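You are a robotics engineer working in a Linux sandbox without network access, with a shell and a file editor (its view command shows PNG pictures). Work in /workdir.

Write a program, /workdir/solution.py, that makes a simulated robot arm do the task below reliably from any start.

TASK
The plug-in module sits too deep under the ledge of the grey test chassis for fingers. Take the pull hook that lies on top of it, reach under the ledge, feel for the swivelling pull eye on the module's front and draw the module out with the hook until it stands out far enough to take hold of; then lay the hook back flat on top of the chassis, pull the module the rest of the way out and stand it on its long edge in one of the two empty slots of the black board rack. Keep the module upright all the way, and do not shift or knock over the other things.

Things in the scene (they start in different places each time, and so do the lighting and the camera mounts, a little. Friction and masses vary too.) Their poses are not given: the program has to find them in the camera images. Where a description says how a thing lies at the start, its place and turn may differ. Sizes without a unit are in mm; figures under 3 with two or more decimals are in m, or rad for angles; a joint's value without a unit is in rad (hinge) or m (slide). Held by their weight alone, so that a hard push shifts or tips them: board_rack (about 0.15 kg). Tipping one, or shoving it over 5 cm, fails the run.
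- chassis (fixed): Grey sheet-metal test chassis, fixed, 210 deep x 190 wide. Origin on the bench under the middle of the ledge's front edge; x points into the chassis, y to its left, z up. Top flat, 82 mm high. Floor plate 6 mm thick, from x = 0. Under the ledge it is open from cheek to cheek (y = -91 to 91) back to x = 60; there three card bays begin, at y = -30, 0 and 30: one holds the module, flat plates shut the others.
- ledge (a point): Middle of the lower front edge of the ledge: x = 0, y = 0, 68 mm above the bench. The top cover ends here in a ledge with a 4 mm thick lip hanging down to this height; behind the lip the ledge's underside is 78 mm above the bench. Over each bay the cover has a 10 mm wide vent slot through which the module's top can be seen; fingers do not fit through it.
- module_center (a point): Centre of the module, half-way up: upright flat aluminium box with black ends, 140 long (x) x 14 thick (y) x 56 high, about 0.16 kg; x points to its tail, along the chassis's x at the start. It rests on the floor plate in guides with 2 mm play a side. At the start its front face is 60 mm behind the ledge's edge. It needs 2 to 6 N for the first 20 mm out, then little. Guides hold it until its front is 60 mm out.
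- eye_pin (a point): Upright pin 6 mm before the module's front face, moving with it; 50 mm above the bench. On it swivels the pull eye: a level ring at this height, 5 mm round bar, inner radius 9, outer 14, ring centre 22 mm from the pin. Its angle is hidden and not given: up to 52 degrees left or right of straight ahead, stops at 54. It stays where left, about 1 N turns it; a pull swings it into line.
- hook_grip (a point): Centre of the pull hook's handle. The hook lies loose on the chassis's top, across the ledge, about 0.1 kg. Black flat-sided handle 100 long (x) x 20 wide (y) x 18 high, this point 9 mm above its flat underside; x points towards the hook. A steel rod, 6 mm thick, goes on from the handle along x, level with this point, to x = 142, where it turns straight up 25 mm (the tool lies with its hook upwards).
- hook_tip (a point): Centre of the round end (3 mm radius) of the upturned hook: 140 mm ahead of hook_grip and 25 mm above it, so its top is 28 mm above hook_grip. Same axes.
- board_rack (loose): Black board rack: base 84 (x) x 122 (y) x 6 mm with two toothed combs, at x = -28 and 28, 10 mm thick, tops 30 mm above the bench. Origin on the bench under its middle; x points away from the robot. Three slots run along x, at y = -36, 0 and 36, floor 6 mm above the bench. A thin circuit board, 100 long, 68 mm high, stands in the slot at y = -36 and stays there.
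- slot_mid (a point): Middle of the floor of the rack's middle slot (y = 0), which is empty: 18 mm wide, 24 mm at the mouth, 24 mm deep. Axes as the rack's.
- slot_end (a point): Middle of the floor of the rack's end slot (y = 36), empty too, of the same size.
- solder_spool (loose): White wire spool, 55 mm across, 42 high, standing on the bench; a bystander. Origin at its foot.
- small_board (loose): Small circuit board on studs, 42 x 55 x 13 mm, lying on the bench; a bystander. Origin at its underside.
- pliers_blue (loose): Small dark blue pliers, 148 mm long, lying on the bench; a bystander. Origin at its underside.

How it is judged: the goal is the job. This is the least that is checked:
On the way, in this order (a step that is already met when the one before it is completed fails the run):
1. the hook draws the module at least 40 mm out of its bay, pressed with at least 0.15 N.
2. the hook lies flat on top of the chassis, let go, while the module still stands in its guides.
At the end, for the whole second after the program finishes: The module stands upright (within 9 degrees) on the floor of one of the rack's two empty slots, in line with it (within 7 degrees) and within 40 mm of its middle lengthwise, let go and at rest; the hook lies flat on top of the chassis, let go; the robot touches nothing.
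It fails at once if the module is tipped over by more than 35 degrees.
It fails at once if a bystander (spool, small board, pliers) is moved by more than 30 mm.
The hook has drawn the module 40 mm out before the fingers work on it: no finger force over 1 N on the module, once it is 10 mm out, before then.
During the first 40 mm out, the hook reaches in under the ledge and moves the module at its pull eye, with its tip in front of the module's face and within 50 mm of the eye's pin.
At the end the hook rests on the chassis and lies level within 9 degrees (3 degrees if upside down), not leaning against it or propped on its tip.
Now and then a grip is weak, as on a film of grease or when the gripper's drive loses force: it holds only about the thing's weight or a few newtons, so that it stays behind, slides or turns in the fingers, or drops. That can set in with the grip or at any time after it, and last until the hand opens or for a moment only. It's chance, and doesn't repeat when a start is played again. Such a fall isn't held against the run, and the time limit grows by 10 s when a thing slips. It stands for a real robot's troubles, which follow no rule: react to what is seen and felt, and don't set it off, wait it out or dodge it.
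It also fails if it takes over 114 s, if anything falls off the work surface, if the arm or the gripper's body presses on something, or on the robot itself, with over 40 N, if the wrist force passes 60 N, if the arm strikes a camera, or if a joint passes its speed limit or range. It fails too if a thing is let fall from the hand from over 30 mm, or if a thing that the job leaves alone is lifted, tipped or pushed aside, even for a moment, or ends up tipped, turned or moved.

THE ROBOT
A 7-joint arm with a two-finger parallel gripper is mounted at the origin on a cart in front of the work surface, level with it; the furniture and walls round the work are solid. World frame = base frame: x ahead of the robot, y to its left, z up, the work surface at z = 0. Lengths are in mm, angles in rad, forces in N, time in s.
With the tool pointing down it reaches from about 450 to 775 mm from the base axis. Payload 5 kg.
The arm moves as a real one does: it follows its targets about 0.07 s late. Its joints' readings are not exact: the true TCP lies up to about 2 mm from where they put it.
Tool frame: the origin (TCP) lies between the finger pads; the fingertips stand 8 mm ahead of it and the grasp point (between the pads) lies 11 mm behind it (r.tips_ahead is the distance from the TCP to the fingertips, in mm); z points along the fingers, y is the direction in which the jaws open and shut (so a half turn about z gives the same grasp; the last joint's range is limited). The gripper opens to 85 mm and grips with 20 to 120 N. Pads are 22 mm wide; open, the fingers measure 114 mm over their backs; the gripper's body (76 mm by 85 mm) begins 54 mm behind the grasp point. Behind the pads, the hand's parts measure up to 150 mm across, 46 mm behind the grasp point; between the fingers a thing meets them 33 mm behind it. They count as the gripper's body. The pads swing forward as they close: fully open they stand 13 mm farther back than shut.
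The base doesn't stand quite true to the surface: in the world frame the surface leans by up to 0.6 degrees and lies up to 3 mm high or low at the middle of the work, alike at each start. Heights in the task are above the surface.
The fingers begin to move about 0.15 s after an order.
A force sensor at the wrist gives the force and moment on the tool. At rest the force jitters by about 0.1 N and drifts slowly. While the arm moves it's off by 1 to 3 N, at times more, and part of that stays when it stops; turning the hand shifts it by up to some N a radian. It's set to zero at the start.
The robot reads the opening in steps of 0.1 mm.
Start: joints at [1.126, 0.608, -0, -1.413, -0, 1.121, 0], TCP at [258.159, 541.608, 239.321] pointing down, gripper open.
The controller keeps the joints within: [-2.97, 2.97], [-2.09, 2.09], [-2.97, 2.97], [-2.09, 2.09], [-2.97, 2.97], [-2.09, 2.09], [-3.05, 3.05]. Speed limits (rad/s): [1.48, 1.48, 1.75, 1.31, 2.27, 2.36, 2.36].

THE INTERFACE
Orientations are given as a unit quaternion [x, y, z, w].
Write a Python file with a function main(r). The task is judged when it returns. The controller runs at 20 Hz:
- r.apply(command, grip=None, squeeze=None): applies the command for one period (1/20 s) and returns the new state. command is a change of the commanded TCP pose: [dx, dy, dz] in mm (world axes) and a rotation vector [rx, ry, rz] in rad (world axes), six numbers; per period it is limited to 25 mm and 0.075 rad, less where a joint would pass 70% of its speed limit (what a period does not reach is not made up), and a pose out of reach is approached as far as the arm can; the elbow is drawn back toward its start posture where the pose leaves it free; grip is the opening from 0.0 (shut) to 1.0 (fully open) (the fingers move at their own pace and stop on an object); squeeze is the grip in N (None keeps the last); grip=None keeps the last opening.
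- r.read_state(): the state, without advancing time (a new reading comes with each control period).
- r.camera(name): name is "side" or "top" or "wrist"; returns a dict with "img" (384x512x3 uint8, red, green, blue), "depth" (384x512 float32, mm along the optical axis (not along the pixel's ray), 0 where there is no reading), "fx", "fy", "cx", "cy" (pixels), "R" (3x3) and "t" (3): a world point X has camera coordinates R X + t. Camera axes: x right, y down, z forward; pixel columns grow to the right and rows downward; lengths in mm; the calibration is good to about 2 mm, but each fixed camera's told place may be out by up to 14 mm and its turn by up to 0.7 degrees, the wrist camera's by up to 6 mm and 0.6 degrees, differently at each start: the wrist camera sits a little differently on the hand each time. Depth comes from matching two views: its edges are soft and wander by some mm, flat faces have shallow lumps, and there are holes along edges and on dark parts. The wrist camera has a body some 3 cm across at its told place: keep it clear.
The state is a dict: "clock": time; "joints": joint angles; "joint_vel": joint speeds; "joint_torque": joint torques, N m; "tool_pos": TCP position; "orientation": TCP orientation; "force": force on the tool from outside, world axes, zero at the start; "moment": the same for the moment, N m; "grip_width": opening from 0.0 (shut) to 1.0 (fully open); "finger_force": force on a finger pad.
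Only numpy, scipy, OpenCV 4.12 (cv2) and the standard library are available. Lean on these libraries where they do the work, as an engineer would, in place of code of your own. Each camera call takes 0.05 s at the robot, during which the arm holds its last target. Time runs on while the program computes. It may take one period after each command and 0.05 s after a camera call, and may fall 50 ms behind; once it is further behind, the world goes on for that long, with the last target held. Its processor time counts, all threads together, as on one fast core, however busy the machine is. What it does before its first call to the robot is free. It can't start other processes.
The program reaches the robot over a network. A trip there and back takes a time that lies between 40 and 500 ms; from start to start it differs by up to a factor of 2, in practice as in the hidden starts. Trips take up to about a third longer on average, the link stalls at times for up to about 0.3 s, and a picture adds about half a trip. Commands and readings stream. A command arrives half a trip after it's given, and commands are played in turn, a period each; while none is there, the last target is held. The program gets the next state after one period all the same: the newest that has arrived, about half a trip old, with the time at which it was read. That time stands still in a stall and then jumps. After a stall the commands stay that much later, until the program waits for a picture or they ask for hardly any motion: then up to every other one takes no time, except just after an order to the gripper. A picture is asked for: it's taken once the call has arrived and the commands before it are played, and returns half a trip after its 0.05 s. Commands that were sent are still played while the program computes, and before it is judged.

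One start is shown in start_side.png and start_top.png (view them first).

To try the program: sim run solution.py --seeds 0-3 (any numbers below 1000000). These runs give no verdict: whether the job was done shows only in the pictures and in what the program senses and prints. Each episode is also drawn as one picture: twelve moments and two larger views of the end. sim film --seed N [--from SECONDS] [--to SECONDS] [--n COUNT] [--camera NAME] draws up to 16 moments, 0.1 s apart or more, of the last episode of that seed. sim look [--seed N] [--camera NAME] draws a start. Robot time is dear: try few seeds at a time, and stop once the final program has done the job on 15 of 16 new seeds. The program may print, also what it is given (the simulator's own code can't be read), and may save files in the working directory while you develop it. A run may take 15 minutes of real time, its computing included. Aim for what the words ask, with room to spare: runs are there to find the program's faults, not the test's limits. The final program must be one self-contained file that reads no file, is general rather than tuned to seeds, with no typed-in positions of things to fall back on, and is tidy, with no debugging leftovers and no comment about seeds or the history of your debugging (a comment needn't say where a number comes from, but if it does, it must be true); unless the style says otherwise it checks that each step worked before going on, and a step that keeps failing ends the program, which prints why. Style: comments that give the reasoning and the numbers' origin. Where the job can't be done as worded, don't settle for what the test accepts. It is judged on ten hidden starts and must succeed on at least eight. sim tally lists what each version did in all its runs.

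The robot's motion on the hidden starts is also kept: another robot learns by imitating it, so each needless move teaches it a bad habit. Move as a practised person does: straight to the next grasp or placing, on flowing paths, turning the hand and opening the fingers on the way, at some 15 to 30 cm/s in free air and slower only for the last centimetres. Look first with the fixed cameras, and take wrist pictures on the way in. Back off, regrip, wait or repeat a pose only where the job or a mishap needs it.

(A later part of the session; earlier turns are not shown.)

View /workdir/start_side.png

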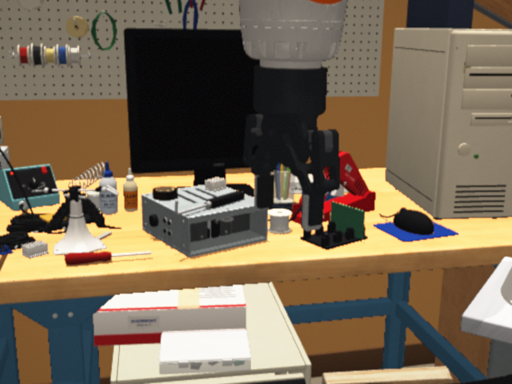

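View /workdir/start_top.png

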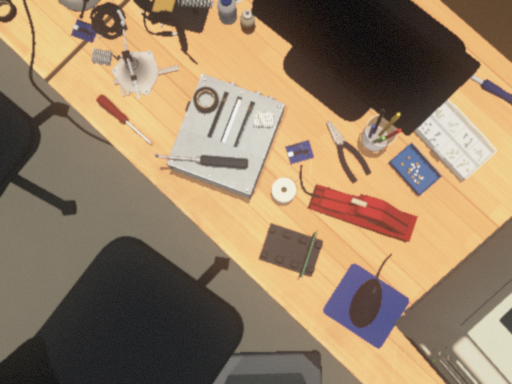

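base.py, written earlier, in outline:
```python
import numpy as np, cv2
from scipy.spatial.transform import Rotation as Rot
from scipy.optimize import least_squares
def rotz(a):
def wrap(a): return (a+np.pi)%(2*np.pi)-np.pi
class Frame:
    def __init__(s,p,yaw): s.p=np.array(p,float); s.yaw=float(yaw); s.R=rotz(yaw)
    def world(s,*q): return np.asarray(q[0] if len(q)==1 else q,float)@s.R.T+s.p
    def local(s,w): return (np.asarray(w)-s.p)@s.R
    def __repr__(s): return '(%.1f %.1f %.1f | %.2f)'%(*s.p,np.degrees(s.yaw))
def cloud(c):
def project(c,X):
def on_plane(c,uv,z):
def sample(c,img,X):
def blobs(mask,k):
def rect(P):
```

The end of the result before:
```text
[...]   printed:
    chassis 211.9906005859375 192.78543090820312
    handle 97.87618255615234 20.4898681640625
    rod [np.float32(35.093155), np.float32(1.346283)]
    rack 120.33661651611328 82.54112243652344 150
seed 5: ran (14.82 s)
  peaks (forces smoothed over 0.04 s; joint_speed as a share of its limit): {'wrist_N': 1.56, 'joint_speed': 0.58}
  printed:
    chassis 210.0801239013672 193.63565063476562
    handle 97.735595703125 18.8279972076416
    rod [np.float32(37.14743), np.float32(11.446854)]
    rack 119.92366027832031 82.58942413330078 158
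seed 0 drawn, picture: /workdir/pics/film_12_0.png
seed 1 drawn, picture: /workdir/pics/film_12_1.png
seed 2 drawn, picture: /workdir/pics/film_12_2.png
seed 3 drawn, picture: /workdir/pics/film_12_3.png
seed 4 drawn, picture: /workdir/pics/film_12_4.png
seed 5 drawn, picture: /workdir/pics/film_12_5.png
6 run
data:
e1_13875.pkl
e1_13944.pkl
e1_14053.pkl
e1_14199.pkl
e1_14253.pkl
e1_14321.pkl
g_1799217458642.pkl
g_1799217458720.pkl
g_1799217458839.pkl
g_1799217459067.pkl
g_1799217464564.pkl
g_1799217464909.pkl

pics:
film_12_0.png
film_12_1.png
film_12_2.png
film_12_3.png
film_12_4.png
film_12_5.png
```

```bash
cd /workdir; cat > v3.py <<'E'
from base import *
import pickle,glob
np.set_printoptions(precision=2,suppress=True,linewidth=150)
A=[];B=[]
for f in sorted(glob.glob('data/e1_*')):
    D=pickle.load(open(f,'rb')); w={n:(c,p,s) for n,c,p,s in D['w']}
    def hh(c,lo,hi):
        W=cloud(c); h=cv2.applyColorMap(np.clip(np.nan_to_num(W[...,2]-lo)*255/(hi-lo),0,255).astype(np.uint8),cv2.COLORMAP_TURBO); h[c['depth']==0]=0; return h
    A.append(np.hstack([w['hover'][0]['img'][...,::-1],hh(w['hover'][0],55,115),w['rack'][0]['img'][...,::-1],hh(w['rack'][0],-10,50)]))
    for n,(c,p,s) in w.items():
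        R=Rot.from_quat(s['orientation']).as_matrix(); o=-c['R'].T@c['t']
        print(n,p[:3]-s['tool_pos'],R.T@(o-s['tool_pos']),s['force'],s['clock'])
print(c['R']@R)
cv2.imwrite('a.png',np.vstack(A[:3]));cv2.imwrite('b.png',np.vstack(A[3:]))
E
python3 v3.py
```

View /workdir/a.png

View /workdir/b.png

View /workdir/pics/film_12_0.png

```text
start [-0.  0.  0.] [  83.18    1.25 -134.23] [ 0.03  0.   -0.01] 0.6417
hover [-0.02  0.06  0.03] [  83.89    0.08 -134.24] [0.84 0.43 0.33] 3.4833
hover_b [-0. -0. -0.] [  83.18    1.25 -134.22] [0.82 0.46 0.31] 4.3333
x [-0.01  0.03 -0.  ] [  83.16    1.22 -134.22] [0.6  0.42 0.26] 6.6667
-y [-0.01  0.03 -0.01] [  83.15    1.27 -134.21] [ 0.92  0.55 -0.25] 8.875
rack [-0.  0. -0.] [  83.18    1.25 -134.22] [0.67 0.76 0.05] 12.225
start [-0.  0. -0.] [  83.18    1.25 -134.22] [-0.02  0.08  0.07] 0.8333
hover [-0.01  0.01  0.01] [  83.84    0.07 -134.22] [ 0.65  0.76 -0.5 ] 3.725
hover_b [-0. -0. -0.] [  83.18    1.25 -134.22] [ 0.47  0.83 -0.55] 4.55
x [-0.    0.01 -0.  ] [  83.18    1.24 -134.22] [-0.4   0.61 -0.09] 6.8833
-y [0.   0.01 0.  ] [  83.17    1.25 -134.22] [-0.46  0.98  0.17] 9.2333
rack [0. 0. 0.] [  83.18    1.25 -134.22] [-0.62  0.5   0.1 ] 12.6583
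start [-0.  0.  0.] [  83.18    1.25 -134.23] [-0.11  0.14 -0.1 ] 0.5917
hover [-0.01  0.05  0.03] [  83.27   -0.25 -134.25] [-0.5   0.33 -0.19] 3.5167
hover_b [-0.    0.03  0.  ] [  83.2     1.23 -134.23] [-0.48  0.3  -0.13] 4.175
x [-0.01  0.04 -0.  ] [  83.16    1.22 -134.22] [ 0.66 -0.42 -0.15] 6.2
-y [-0.    0.03 -0.  ] [  83.16    1.27 -134.22] [-0.09 -1.15 -0.28] 8.375
rack [0.   0.02 0.  ] [  83.17    1.23 -134.22] [ 0.14 -0.48 -0.18] 11.7583
start [-0. -0. -0.] [  83.18    1.25 -134.22] [ 0.07 -0.08  0.04] 0.9167
hover [-0.    0.01  0.01] [  83.45   -0.19 -134.2 ] [ 0.03 -0.22  0.36] 4.1
hover_b [0. 0. 0.] [  83.19    1.25 -134.22] [-0.   -0.18  0.34] 4.9667
x [-0.    0.01 -0.  ] [  83.18    1.24 -134.22] [ 0.76 -0.57 -0.01] 7.2417
-y [-0.    0.01 -0.  ] [  83.18    1.25 -134.22] [ 0.77 -0.3   0.23] 9.625
rack [ 0. -0.  0.] [  83.19    1.25 -134.22] [ 0.54 -0.3   0.02] 13.2083
start [-0.  0.  0.] [  83.18    1.25 -134.23] [ 0.01 -0.01  0.04] 0.6833
hover [-0.01  0.03  0.02] [  84.11    0.29 -134.24] [-0.02 -0.21 -0.6 ] 3.6333
hover_b [-0.  0. -0.] [  83.2     1.25 -134.22] [-0.27 -0.12 -0.42] 4.3667
x [-0.01  0.02 -0.  ] [  83.17    1.23 -134.22] [ 0.3  -0.04 -0.16] 6.75
-y [-0.    0.02 -0.  ] [  83.17    1.26 -134.22] [-0.12  0.09 -1.02] 9.0333
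rack [-0.  0. -0.] [  83.18    1.26 -134.22] [-0.01 -0.26 -0.49] 12.4917
start [-0. -0. -0.] [  83.18    1.25 -134.22] [-0.09 -0.09 -0.16] 0.725
hover [-0.01  0.03  0.01] [  83.64   -0.09 -134.23] [ 0.03 -0.38  0.35] 3.7333
hover_b [-0.01  0.01 -0.  ] [  83.19    1.24 -134.22] [ 0.27 -0.08  0.54] 4.4917
x [-0.01  0.02 -0.  ] [  83.18    1.23 -134.21] [ 0.42 -0.62 -0.23] 6.7417
-y [-0.01  0.02 -0.01] [  83.17    1.26 -134.21] [-0.02 -0.19 -0.24] 9.0
rack [-0.  0.  0.] [  83.18    1.25 -134.22] [-0.05 -0.39  0.19] 12.4333
[[-0.    1.    0.  ]
 [-0.95 -0.   -0.32]
 [-0.32 -0.    0.95]]
```

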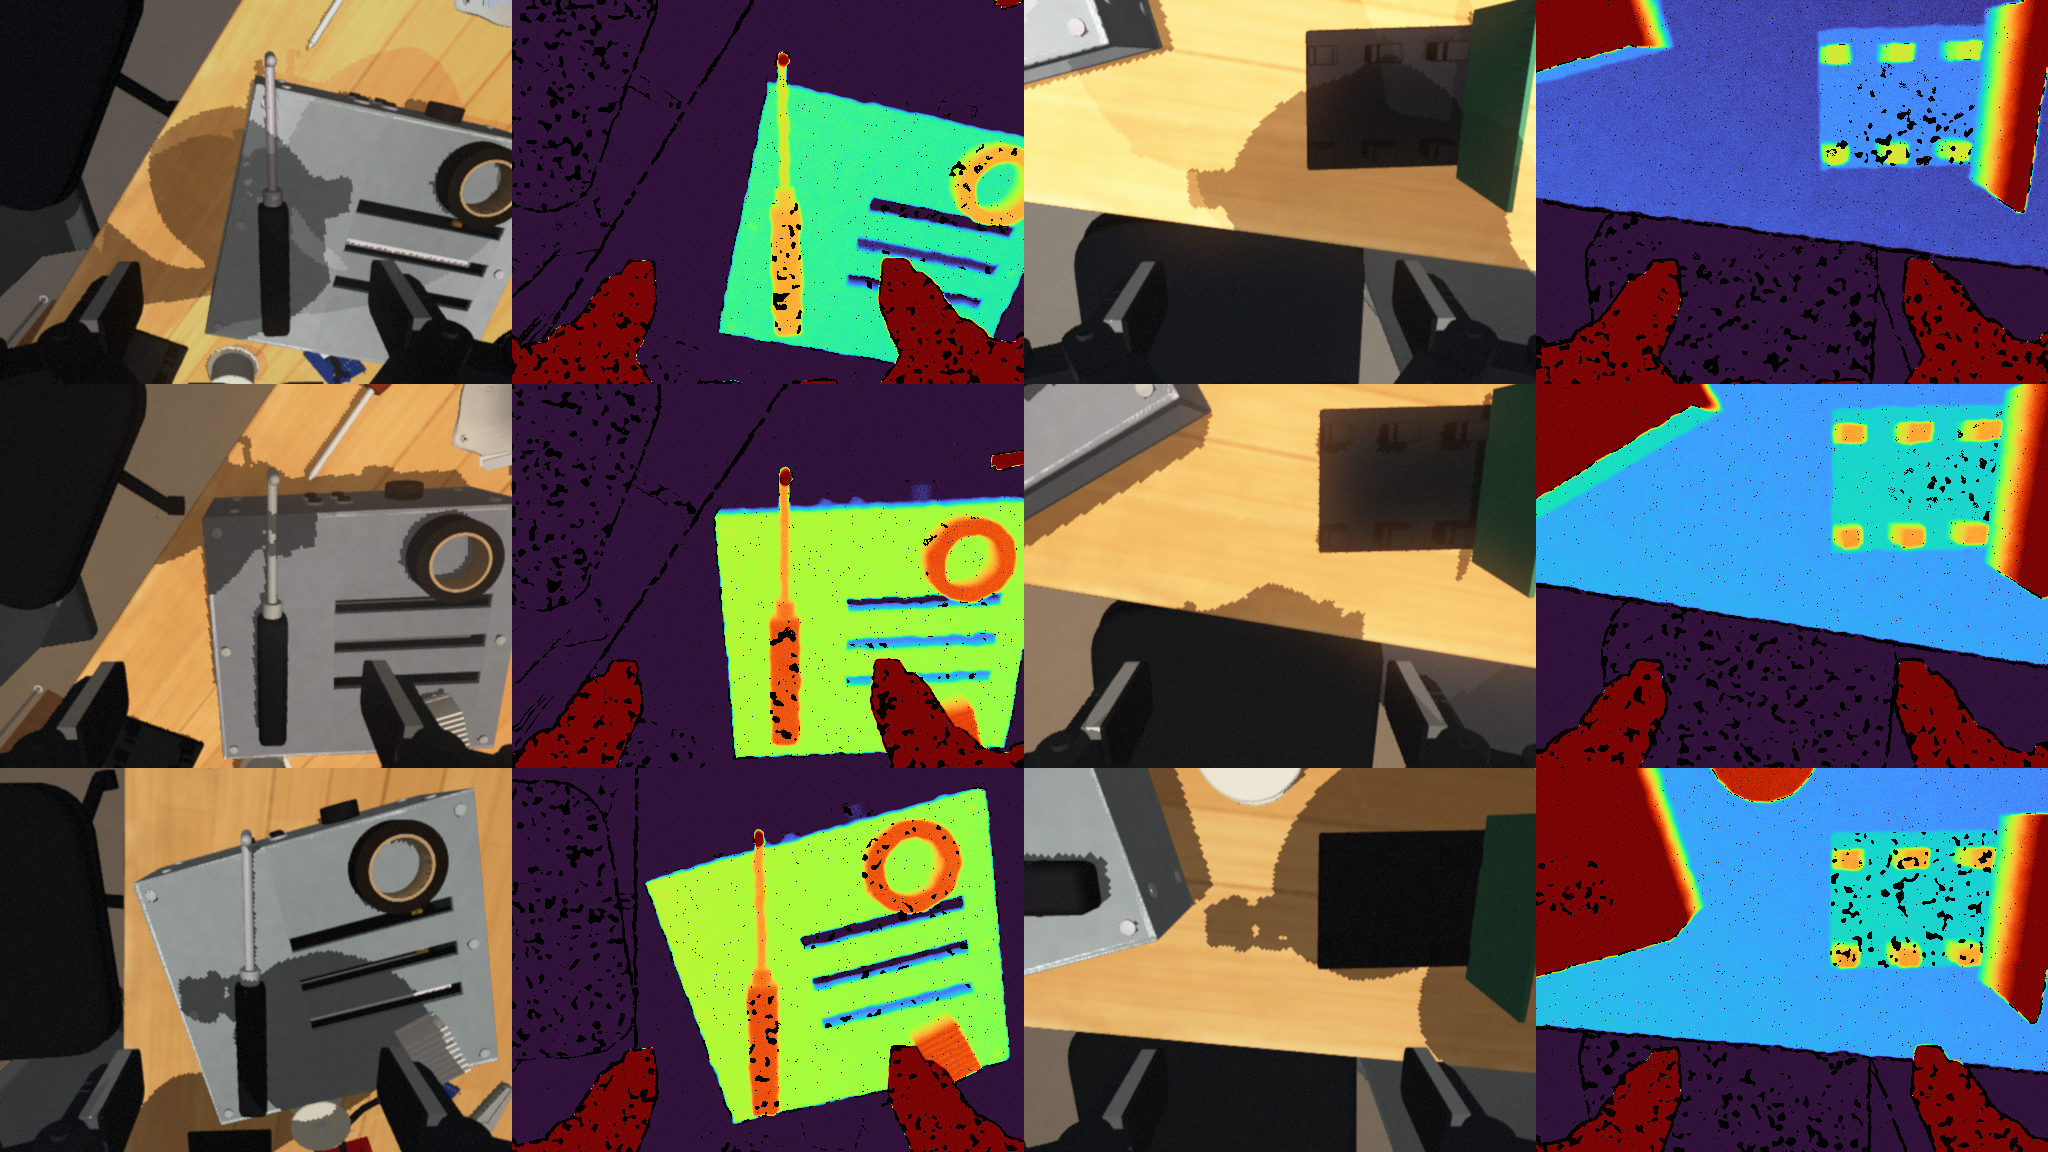

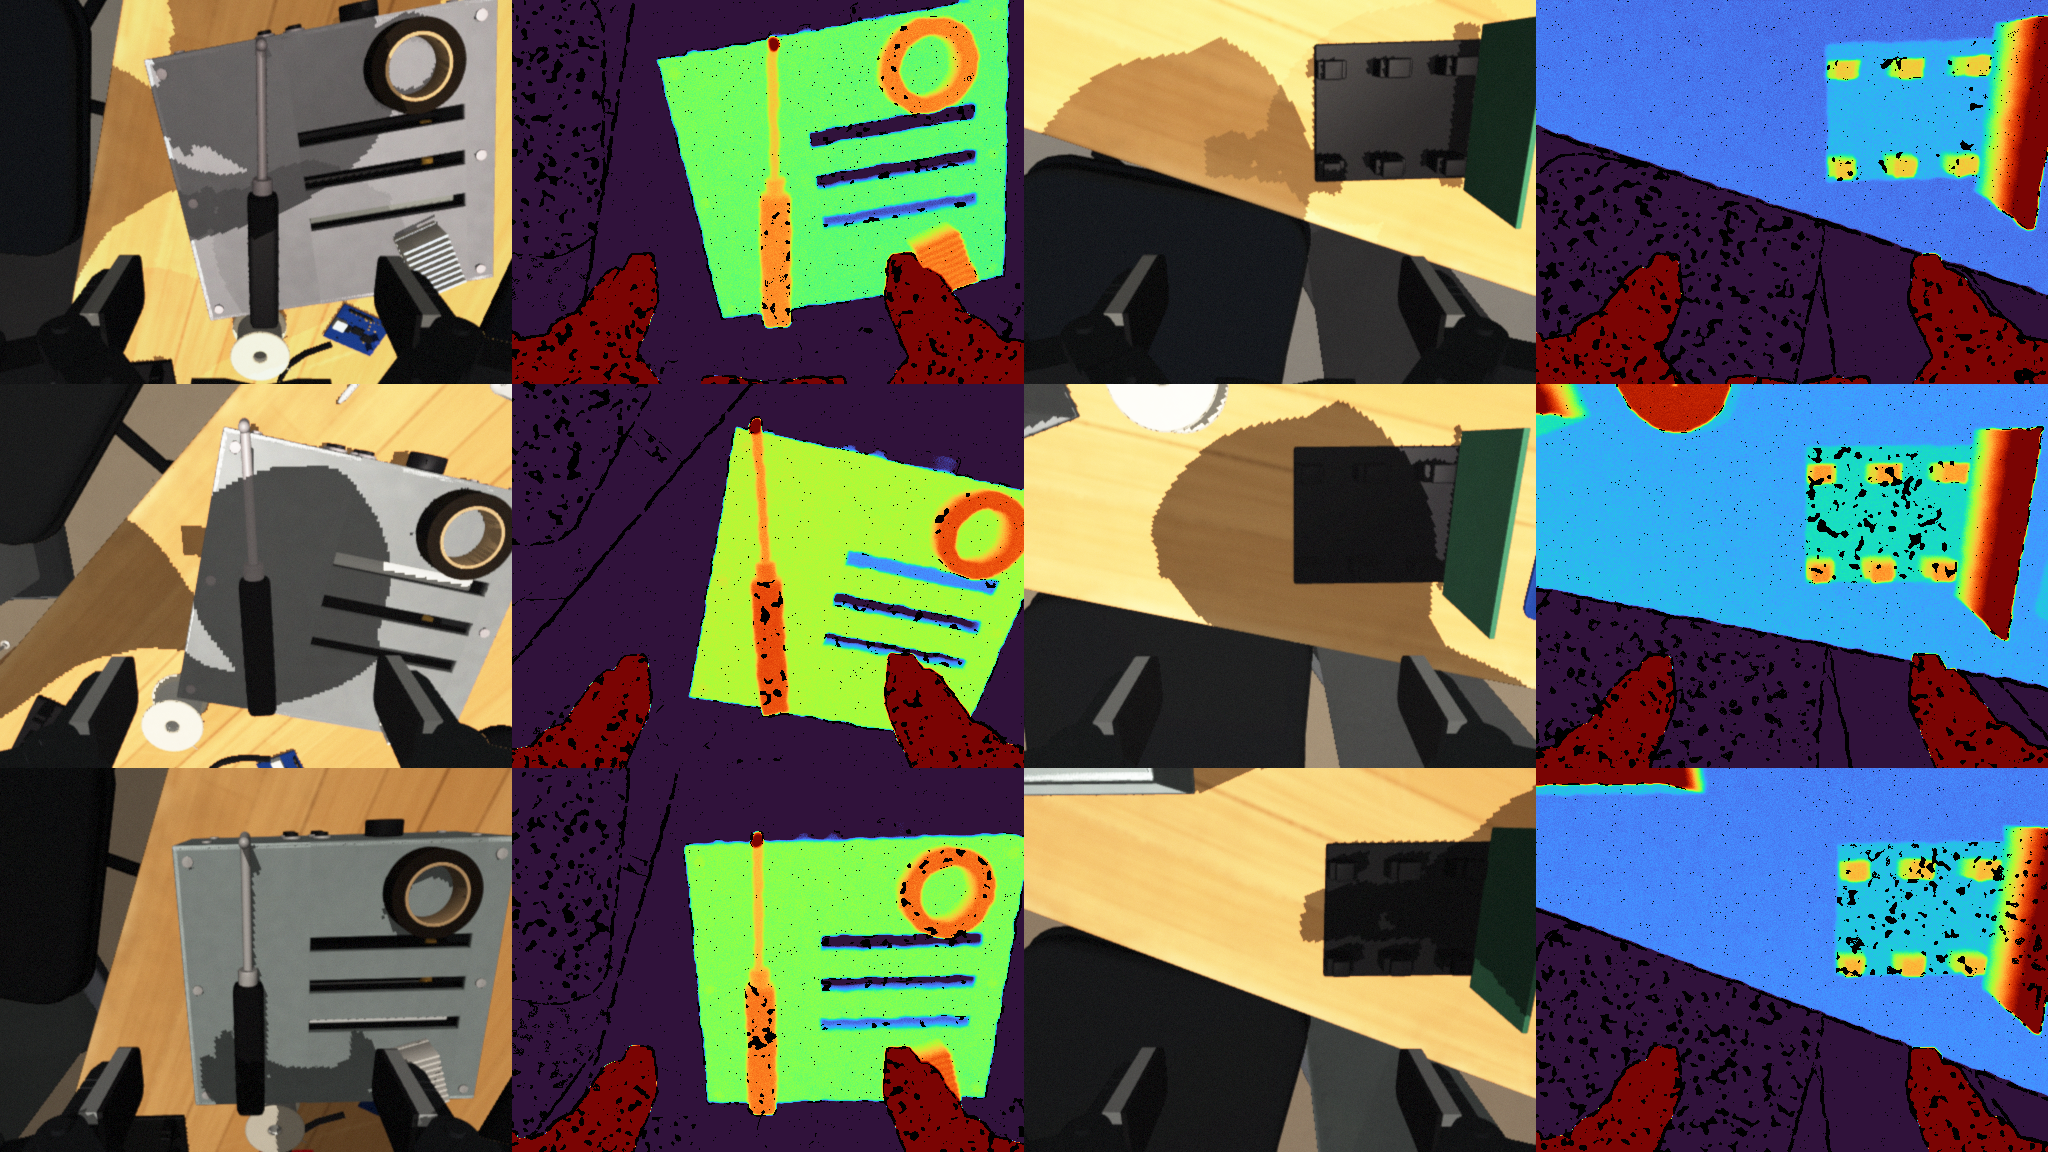

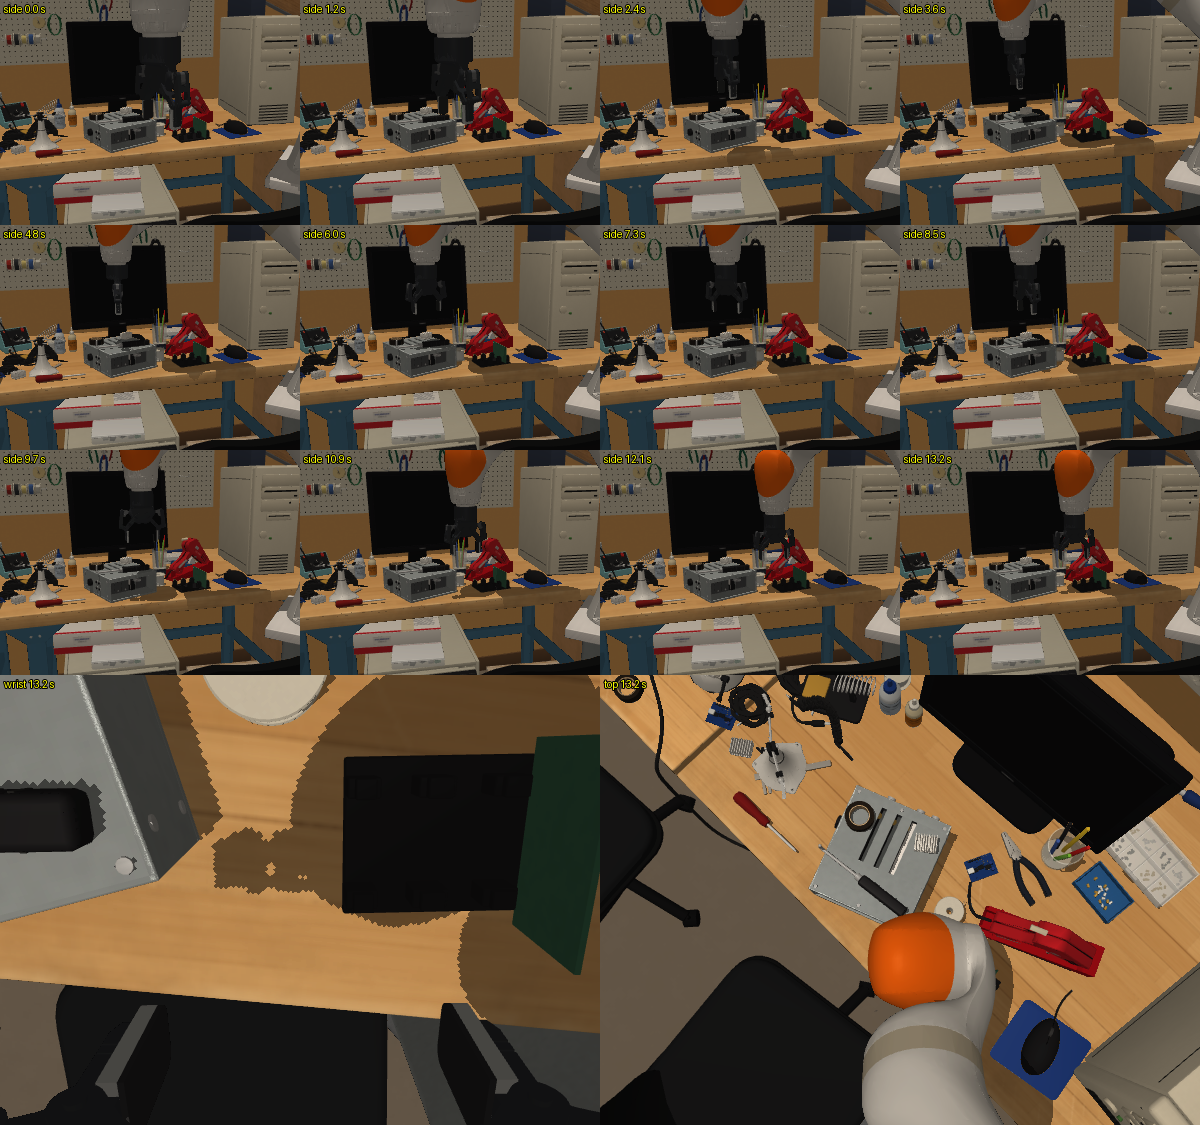

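```bash
cd /workdir; cat > v4.py <<'E'
from base import *
import pickle,glob
A=[];B=[]
for f in sorted(glob.glob('data/e1_*')):
    D=pickle.load(open(f,'rb')); w={n:(c,p,s) for n,c,p,s in D['w']}
    c,p,s=w['start']; R=Rot.from_quat(s['orientation']).as_matrix()
    ct=dict(c,R=c['R']@R,t=c['t']+c['R']@s['tool_pos'])
    row=[]
    for sg in (-1,1):
        Y,Z=np.meshgrid(np.arange(28,66,.125),np.arange(12,-60,-.125))
        im=sample(ct,c['img'],np.stack([0*Y+11,sg*Y,Z],-1))[...,::-1].copy()
        im=(255*(im/255.)**.6).astype('u1')
        cv2.rectangle(im,(int((42.5-28)*8),17*8),(int((50-28)*8),int(54.5*8)),(0,0,255)); row.append(im)
    A.append(np.hstack(row))
cv2.imwrite('a.png',np.vstack([np.hstack(A[:3]),np.hstack(A[3:])]))
E
python3 v4.py
```

View /workdir/a.png

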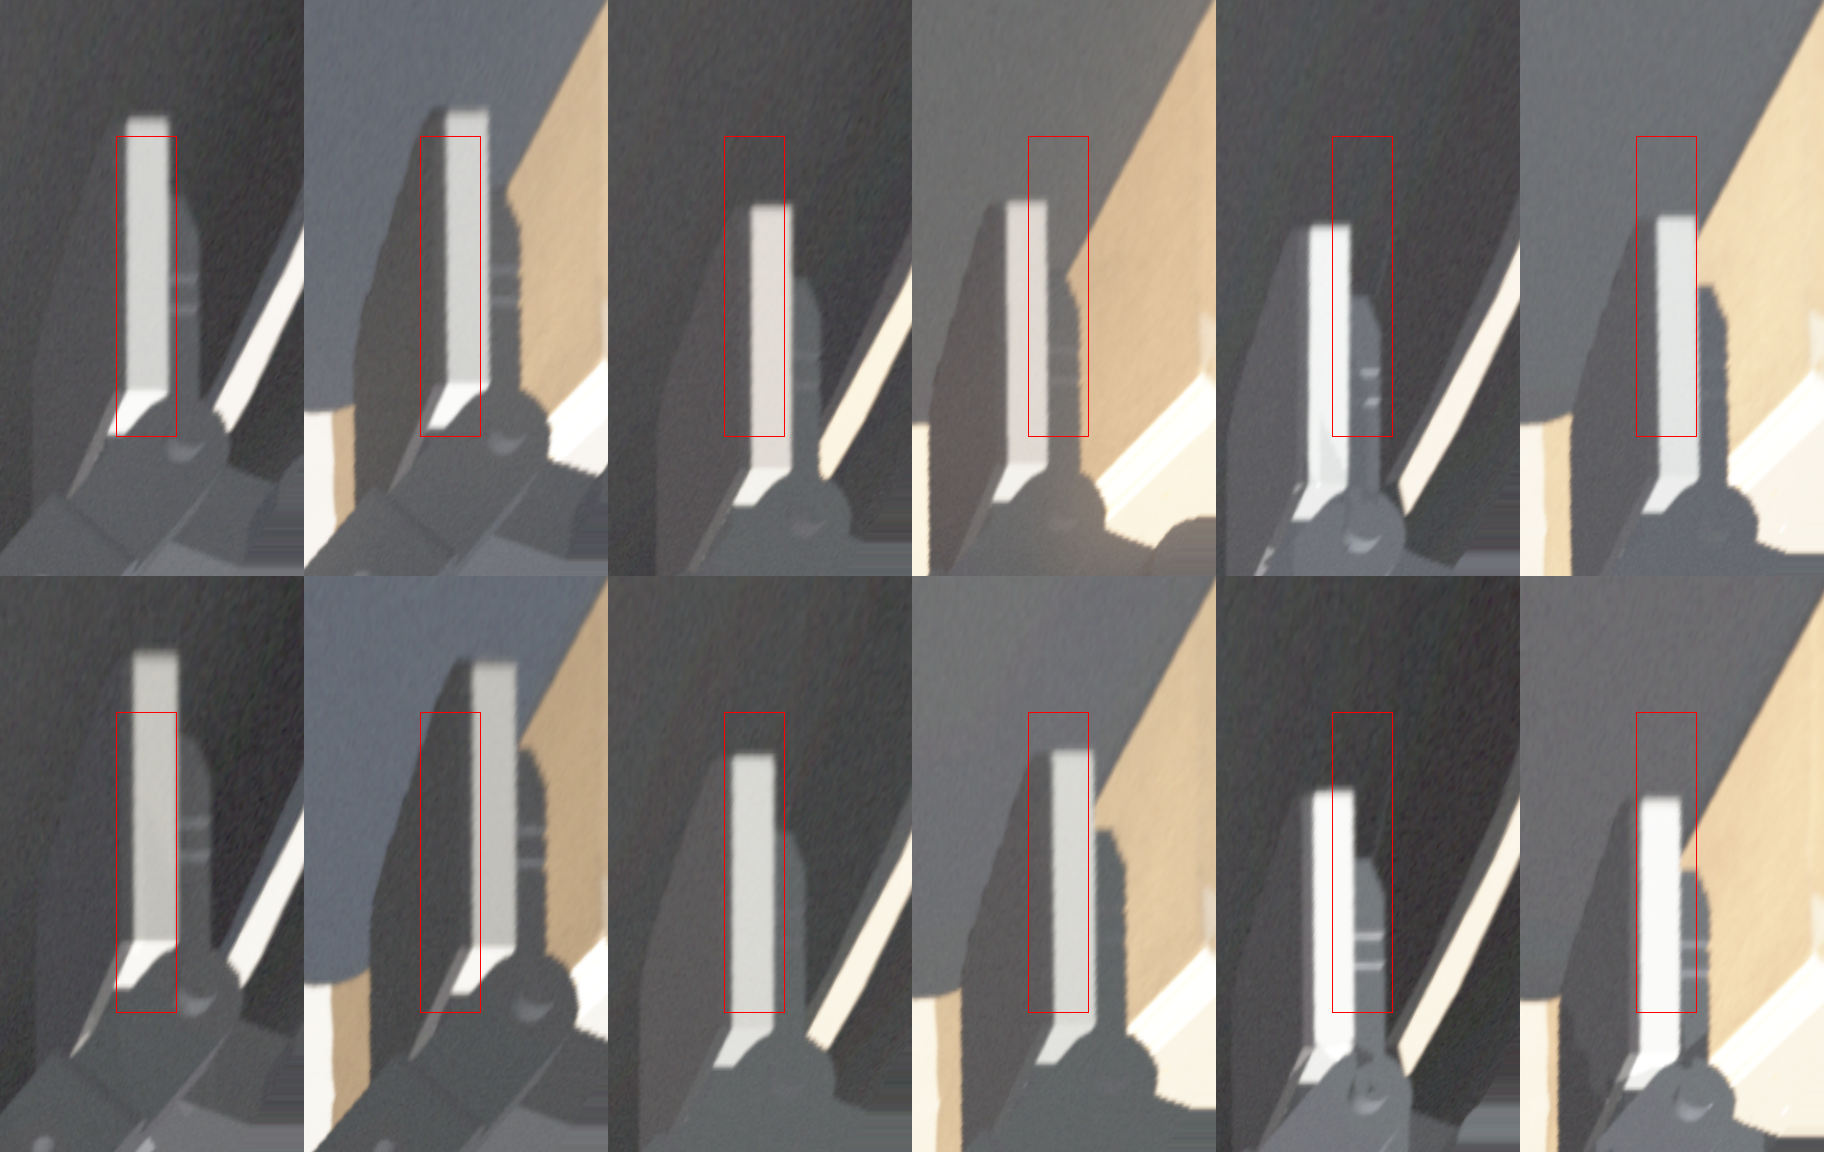

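```bash
cd /workdir; cat > per.py <<'E'
from base import *
def edge_points(c,img,segs,reach,step=3.):
    """segs: list of (A,B,out) 3D; img brighter inside (sign+1) or any. returns X, uv, n"""
    X,U,N,S,I=[],[],[],[],[]
    k=np.arange(-reach-1,reach+1.01,.5)
    for i,(A,B,out,sign) in enumerate(segs):
        A,B=np.array(A,float),np.array(B,float)
        P=np.linspace(A,B,max(3,int(np.linalg.norm(B-A)/step)))
        uv=project(c,P); t=uv[-1]-uv[0]; t/=np.linalg.norm(t); n=np.array([t[1],-t[0]])
        if n@(project(c,P[0]+out)-uv[0])<0: n=-n
        g=(uv[:,None]+k[:,None]*n).astype('f4')
        pr=cv2.remap(img,g[...,0],g[...,1],cv2.INTER_LINEAR,borderMode=cv2.BORDER_CONSTANT,borderValue=np.nan)
        d=pr[:,:-4]-pr[:,4:]; d=d*sign if sign else np.abs(d)
        ok=np.isfinite(d).all(1); d=np.nan_to_num(d); j=d.argmax(1); pk=d.max(1)
        w=np.clip(d-.5*pk[:,None],0,None)*(np.abs(np.arange(d.shape[1])-j[:,None])<=4)
        off=(w*k[2:-2]).sum(1)/(w.sum(1)+1e-9); ok&=(j>0)&(j<d.shape[1]-1)
        X.append(P[ok]); U.append((uv+off[:,None]*n)[ok]); N.append(np.tile(n,(ok.sum(),1))); S.append(pk[ok]); I.append(np.full(ok.sum(),i))
    return [np.concatenate(a) for a in (X,U,N,S,I)]
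def moved(c,R,t):
    "camera for coordinates X' with X=R X'+t"
    return dict(c,R=c['R']@R,t=c['t']+c['R']@t)
def remount(c,m):
    Q=Rot.from_rotvec(m[3:]).as_matrix()
    return dict(c,R=Q@c['R'],t=Q@(c['t']-m[:3]))
def calib(c,s,yc=46.9,zt=-5.,hw=2.55,rot=.005):
    R=Rot.from_quat(s['orientation']).as_matrix(); ct=moved(c,R,s['tool_pos'])
    g=c['img'].astype('f4').mean(2)
    segs=[]
    for sg in (-1,1):
        segs+=[((11,sg*(yc-hw),zt-2),(11,sg*(yc-hw),zt-30),(0,-sg,0),1),((11,sg*(yc+hw),zt-9),(11,sg*(yc+hw),zt-30),(0,sg,0),1),
               ((11,sg*(yc-1.5),zt),(11,sg*(yc+1),zt),(0,0,1),1)]
    ins=[];out=[]
    for A,B,o,_ in segs:
        P=np.linspace(A,B,5); o=np.array(o)*(2.5 if o[2] else 1.3); ins.append(P-o); out.append(P+o)
    G=np.stack(np.meshgrid(*[np.arange(-8,8.1,1)]*3),-1).reshape(-1,1,3)@ct['R']
    sc=(sample(ct,g,np.concatenate(ins)-G)-sample(ct,g,np.concatenate(out)-G)).mean(1)
    m=np.r_[ct['R']@G[sc.argmax(),0],0,0,0]
    for reach in (4,2.5):
        X,U,N,S,I=edge_points(remount(ct,m),g,segs,reach,.7); ok=S>25; X,U,N,I=X[ok],U[ok],N[ok],I[ok]
        f=lambda m:np.r_[((project(remount(ct,m),X)-U)*N).sum(1)/.5,m[:3]/4,m[3:]/rot]
        o=least_squares(f,m,loss='soft_l1',x_scale=[1,1,1,.01,.01,.01]); m=o.x
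    res=o.fun[:-6]*.5
    return m,[res[I==i].mean() for i in range(6)],res.std(),len(X)
def fit(c,img,fr,segs,reach,minstr,free_z=False,step=3.):
    for rc in reach:
        X,U,N,S,I=edge_points(moved(c,fr.R,fr.p),img,segs,rc,step); ok=S>minstr; X,U,N,I=X[ok],U[ok],N[ok],I[ok]
        mk=lambda q:Frame(fr.p+[q[0],q[1],q[3]*free_z],fr.yaw+q[2]/100)
        f=lambda q:np.r_[((project(c,mk(q).world(X))-U)*N).sum(1),q*.02]
        o=least_squares(f,np.zeros(4),loss='soft_l1' if rc>4 else 'cauchy',f_scale=.7); fr=mk(o.x)
    res=o.fun[:-4]
    return fr,np.array([np.median(res[I==i]) if (I==i).any() else np.nan for i in range(len(segs))]),(abs(res)<1.5).sum()
LID=[((0,-88,82),(0,88,82),(-1,0,0),1),((210,-88,82),(210,88,82),(1,0,0),1),((5,95,82),(205,95,82),(0,1,0),1),((5,-95,82),(205,-95,82),(0,-1,0),1)]
def chassis(c,ch):
    W=cloud(c); L=ch.local(W); z=L[...,2]
    on=(L[...,0]>15)&(L[...,0]<195)&(abs(L[...,1])<80)&(abs(z-82)<30)
    P=L[on][::5]; A=np.c_[P[:,:2]-[40,0],np.ones(len(P))]; k=np.array([0,0,np.median(P[:,2])])
    for tol in (4,2,1.2):
        ok=abs(A@k-P[:,2])<tol; k=np.linalg.lstsq(A[ok],P[ok,2],rcond=None)[0]
    h=z-(L[...,:2]-[40,0])@k[:2]-k[2]
    ch=Frame(ch.p+[0,0,k[2]-82],ch.yaw)
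    m=np.clip(np.nan_to_num(h,nan=-8)/8+1,0,1).astype('f4'); m=cv2.medianBlur(m,5); m[cv2.dilate((h>6).astype('u1'),np.ones((7,7),'u1'))>0]=np.nan
    return ch,m,h,ch.R[:2,:2]@k[:2]
E
cat > t2.py <<'E'
from per import *
import pickle,glob,time,sys
np.set_printoptions(precision=2,suppress=True,linewidth=150)
ims=[]
for f in sorted(glob.glob('data/e1_*')):
    D=pickle.load(open(f,'rb')); w={n:(c,p,s) for n,c,p,s in D['w']}
    t=time.process_time(); m,res,sd,n=calib(w['start'][0],w['start'][2]); print(f,time.process_time()-t,m[:3],np.degrees(m[3:]),np.array(res),sd,n)
    for k in ('hover','hover_b','x','-y'):
        c=remount(w[k][0],m); ch,mask,h,lean=chassis(c,Frame(*D['fr'][0]))
        ch,res,n=fit(c,mask,ch,LID,(30,8,3),.4)
        c2,res2,n2=fit(c,mask,ch,LID,(3,),.4,True)
        print('  ',k,ch,res,n,np.degrees(lean),c2,res2)
        if k=='hover_b':
            X,Y=np.meshgrid(np.arange(220,-10,-.4),np.arange(110,-110,-.4),indexing='ij'); im=sample(c,c['img'],ch.world(np.stack([X,Y,0*X+82],-1)))[...,::-1].copy()
            cv2.rectangle(im,(37,25),(512,550),(0,0,255))
            for y in (-30,0,30): cv2.rectangle(im,(int((110-y-5)*2.5),int((220-190)*2.5)),(int((110-y+5)*2.5),int((220-80)*2.5)),(0,255,0))
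            ims.append(im)
cv2.imwrite('a.png',np.vstack([np.hstack(ims[:3]),np.hstack(ims[3:])]))
E
python3 t2.py
```

View /workdir/a.png

```text
data/e1_13875.pkl 0.028105559999999974 [-0.96  1.43 -0.98] [-0.14 -0.07 -0.2 ] [-0.01 -0.01  0.01 -0.03 -0.04 -0.01] 0.07068083337459995 146
   hover (645.3 138.6 -2.7 | -21.70) [-0.02  2.61  0.45  1.69] 122 [-0.36  0.47] (645.1 138.1 -5.2 | -21.58) [-0.02  0.16  0.04  0.01]
   hover_b (645.5 138.5 -2.7 | -21.78) [-0.01   nan  0.42  1.62] 123 [-0.34  0.45] (645.3 137.9 -5.2 | -21.64) [-0.02   nan  0.01  0.01]
   x (645.2 139.1 -3.0 | -21.71) [-0.04   nan  2.36  0.33] 91 [-0.39  0.52] (644.3 138.8 -5.2 | -21.69) [-0.1    nan  0.05 -0.09]
   -y (644.7 138.8 -3.0 | -21.68) [-0.07   nan  1.31  0.24] 123 [-0.32  0.55] (644.7 139.0 -4.8 | -21.74) [-0.01   nan -0.03 -0.04]
data/e1_13944.pkl 0.019306529000000072 [ 3.07 -3.4   3.23] [-0.14 -0.11 -0.14] [-0.06 -0.07  0.05 -0.04 -0.04 -0.04] 0.08477616419384172 146
   hover (638.4 142.1 -0.4 | -5.76) [0.03  nan 0.06 2.57] 114 [-0.33  0.45] (637.9 141.5 -3.6 | -5.74) [0.    nan 0.   0.04]
   hover_b (638.5 142.0 -0.4 | -5.88) [-0.01   nan  0.02  2.41] 115 [-0.3   0.45] (638.1 141.4 -3.4 | -5.86) [-0.03   nan -0.08 -0.03]
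   x (638.7 143.0 -0.7 | -5.85) [-0.02   nan  4.33 -0.  ] 89 [-0.38  0.46] (638.7 143.0 -0.7 | -5.83) [-0.11   nan   nan -0.04]
   -y (637.2 139.1 -0.8 | -5.97) [0.02  nan 0.09  nan] 85 [-0.34  0.5 ] (637.2 139.1 -0.8 | -5.97) [0.02  nan 0.1   nan]
data/e1_14053.pkl 0.019947767000000116 [-3.54 -4.19  3.72] [-0.26 -0.4  -0.29] [-0.14 -0.18  0.12 -0.05 -0.06 -0.1 ] 0.1045612364315951 146
   hover (604.8 119.9 -1.4 | -23.07) [3.92 0.01 0.01 2.5 ] 116 [-0.24  0.63] (606.0 119.2 -4.3 | -23.09) [  nan -0.01  0.01  0.01]
   hover_b (604.8 119.9 -1.3 | -23.10) [ 3.99 -0.02  0.05  2.59] 113 [-0.26  0.63] (606.0 119.2 -4.3 | -23.10) [  nan -0.05  0.03 -0.05]
   x (608.8 119.2 -1.5 | -23.06) [0.06  nan 3.71 0.11] 95 [-0.17  0.45] (607.7 119.0 -3.5 | -23.08) [-0.02   nan  0.   -0.06]
   -y (606.8 118.6 -1.6 | -22.97) [0.05  nan 2.44 0.07] 110 [-0.39  0.34] (606.5 118.7 -4.4 | -23.00) [-0.01   nan  0.01 -0.02]
data/e1_14199.pkl 0.020712996999999955 [-2.59  3.53  1.94] [-0.05 -0.06  0.33] [ 0.    0.   -0.08 -0.01 -0.02  0.08] 0.0832673485165317 146
   hover (642.4 125.7 -1.4 | -17.96) [ 4.56  0.16 -0.06   nan] 74 [-0.27  0.52] (643.3 125.7 -3.8 | -18.13) [  nan -0.03  0.06   nan]
   hover_b (642.3 125.5 -1.4 | -17.95) [4.51 0.14 0.02 2.61] 81 [-0.27  0.54] (643.8 125.5 -4.5 | -18.17) [ nan 0.01 0.01 0.  ]
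   x (645.8 123.9 -1.6 | -17.78) [0.06  nan 0.01 3.49] 87 [-0.29  0.45] (645.8 123.8 -1.6 | -17.79) [0.05  nan 0.02  nan]
   -y (645.5 126.5 -1.7 | -18.12) [ 0.02   nan  2.97 -0.05] 97 [-0.37  0.42] (645.2 126.5 -4.7 | -18.14) [ 0.     nan  0.   -0.04]
data/e1_14253.pkl 0.020767107000000173 [-1.45 -1.13  5.45] [-0.17 -0.21 -0.12] [-0.05 -0.07  0.04 -0.03 -0.03 -0.03] 0.08955362510423137 146
   hover (622.9 131.2 -1.2 | -12.61) [-0.     nan  0.04  3.12] 104 [-0.38  0.46] (622.8 131.2 -4.4 | -12.61) [0.01  nan 0.04 0.  ]
   hover_b (623.1 130.9 -1.2 | -12.59) [0.07  nan 0.16 3.03] 104 [-0.37  0.45] (622.9 130.9 -4.2 | -12.57) [0.03  nan 0.02 0.  ]
   x (623.1 130.1 -1.4 | -12.30) [-0.03   nan -0.06  3.87] 89 [-0.33  0.53] (623.0 130.0 -1.5 | -12.26) [-0.03   nan  0.02   nan]
   -y (622.9 132.9 -1.5 | -12.97) [0.07  nan 2.39 0.09] 106 [-0.33  0.5 ] (622.7 133.0 -4.2 | -12.97) [0.06  nan 0.02 0.03]
data/e1_14321.pkl 0.021524979000000055 [-1.44 -4.59  0.72] [-0.29  0.12  0.27] [-0.22 -0.29 -0.01 -0.19 -0.23  0.02] 0.10685506626323683 146
   hover (614.5 117.1 -1.8 | -21.43) [-0.07  3.38  0.01  2.47] 117 [-0.12  0.74] (613.9 117.1 -4.8 | -21.45) [-0.05   nan -0.01  0.04]
   hover_b (614.4 117.1 -1.8 | -21.48) [-0.02  3.04  0.    2.09] 120 [-0.12  0.74] (613.8 117.2 -4.6 | -21.47) [-0.01   nan -0.05  0.  ]
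   x (614.4 115.2 -1.9 | -21.54) [-0.01   nan  0.19  3.6 ] 91 [-0.11  0.32] (614.1 115.4 -2.8 | -21.54) [-0.08   nan -0.11   nan]
   -y (613.0 116.8 -2.1 | -21.52) [0.07  nan 2.47 0.17] 109 [-0.53  0.26] (612.8 116.9 -4.8 | -21.60) [0.06  nan 0.06 0.04]
```

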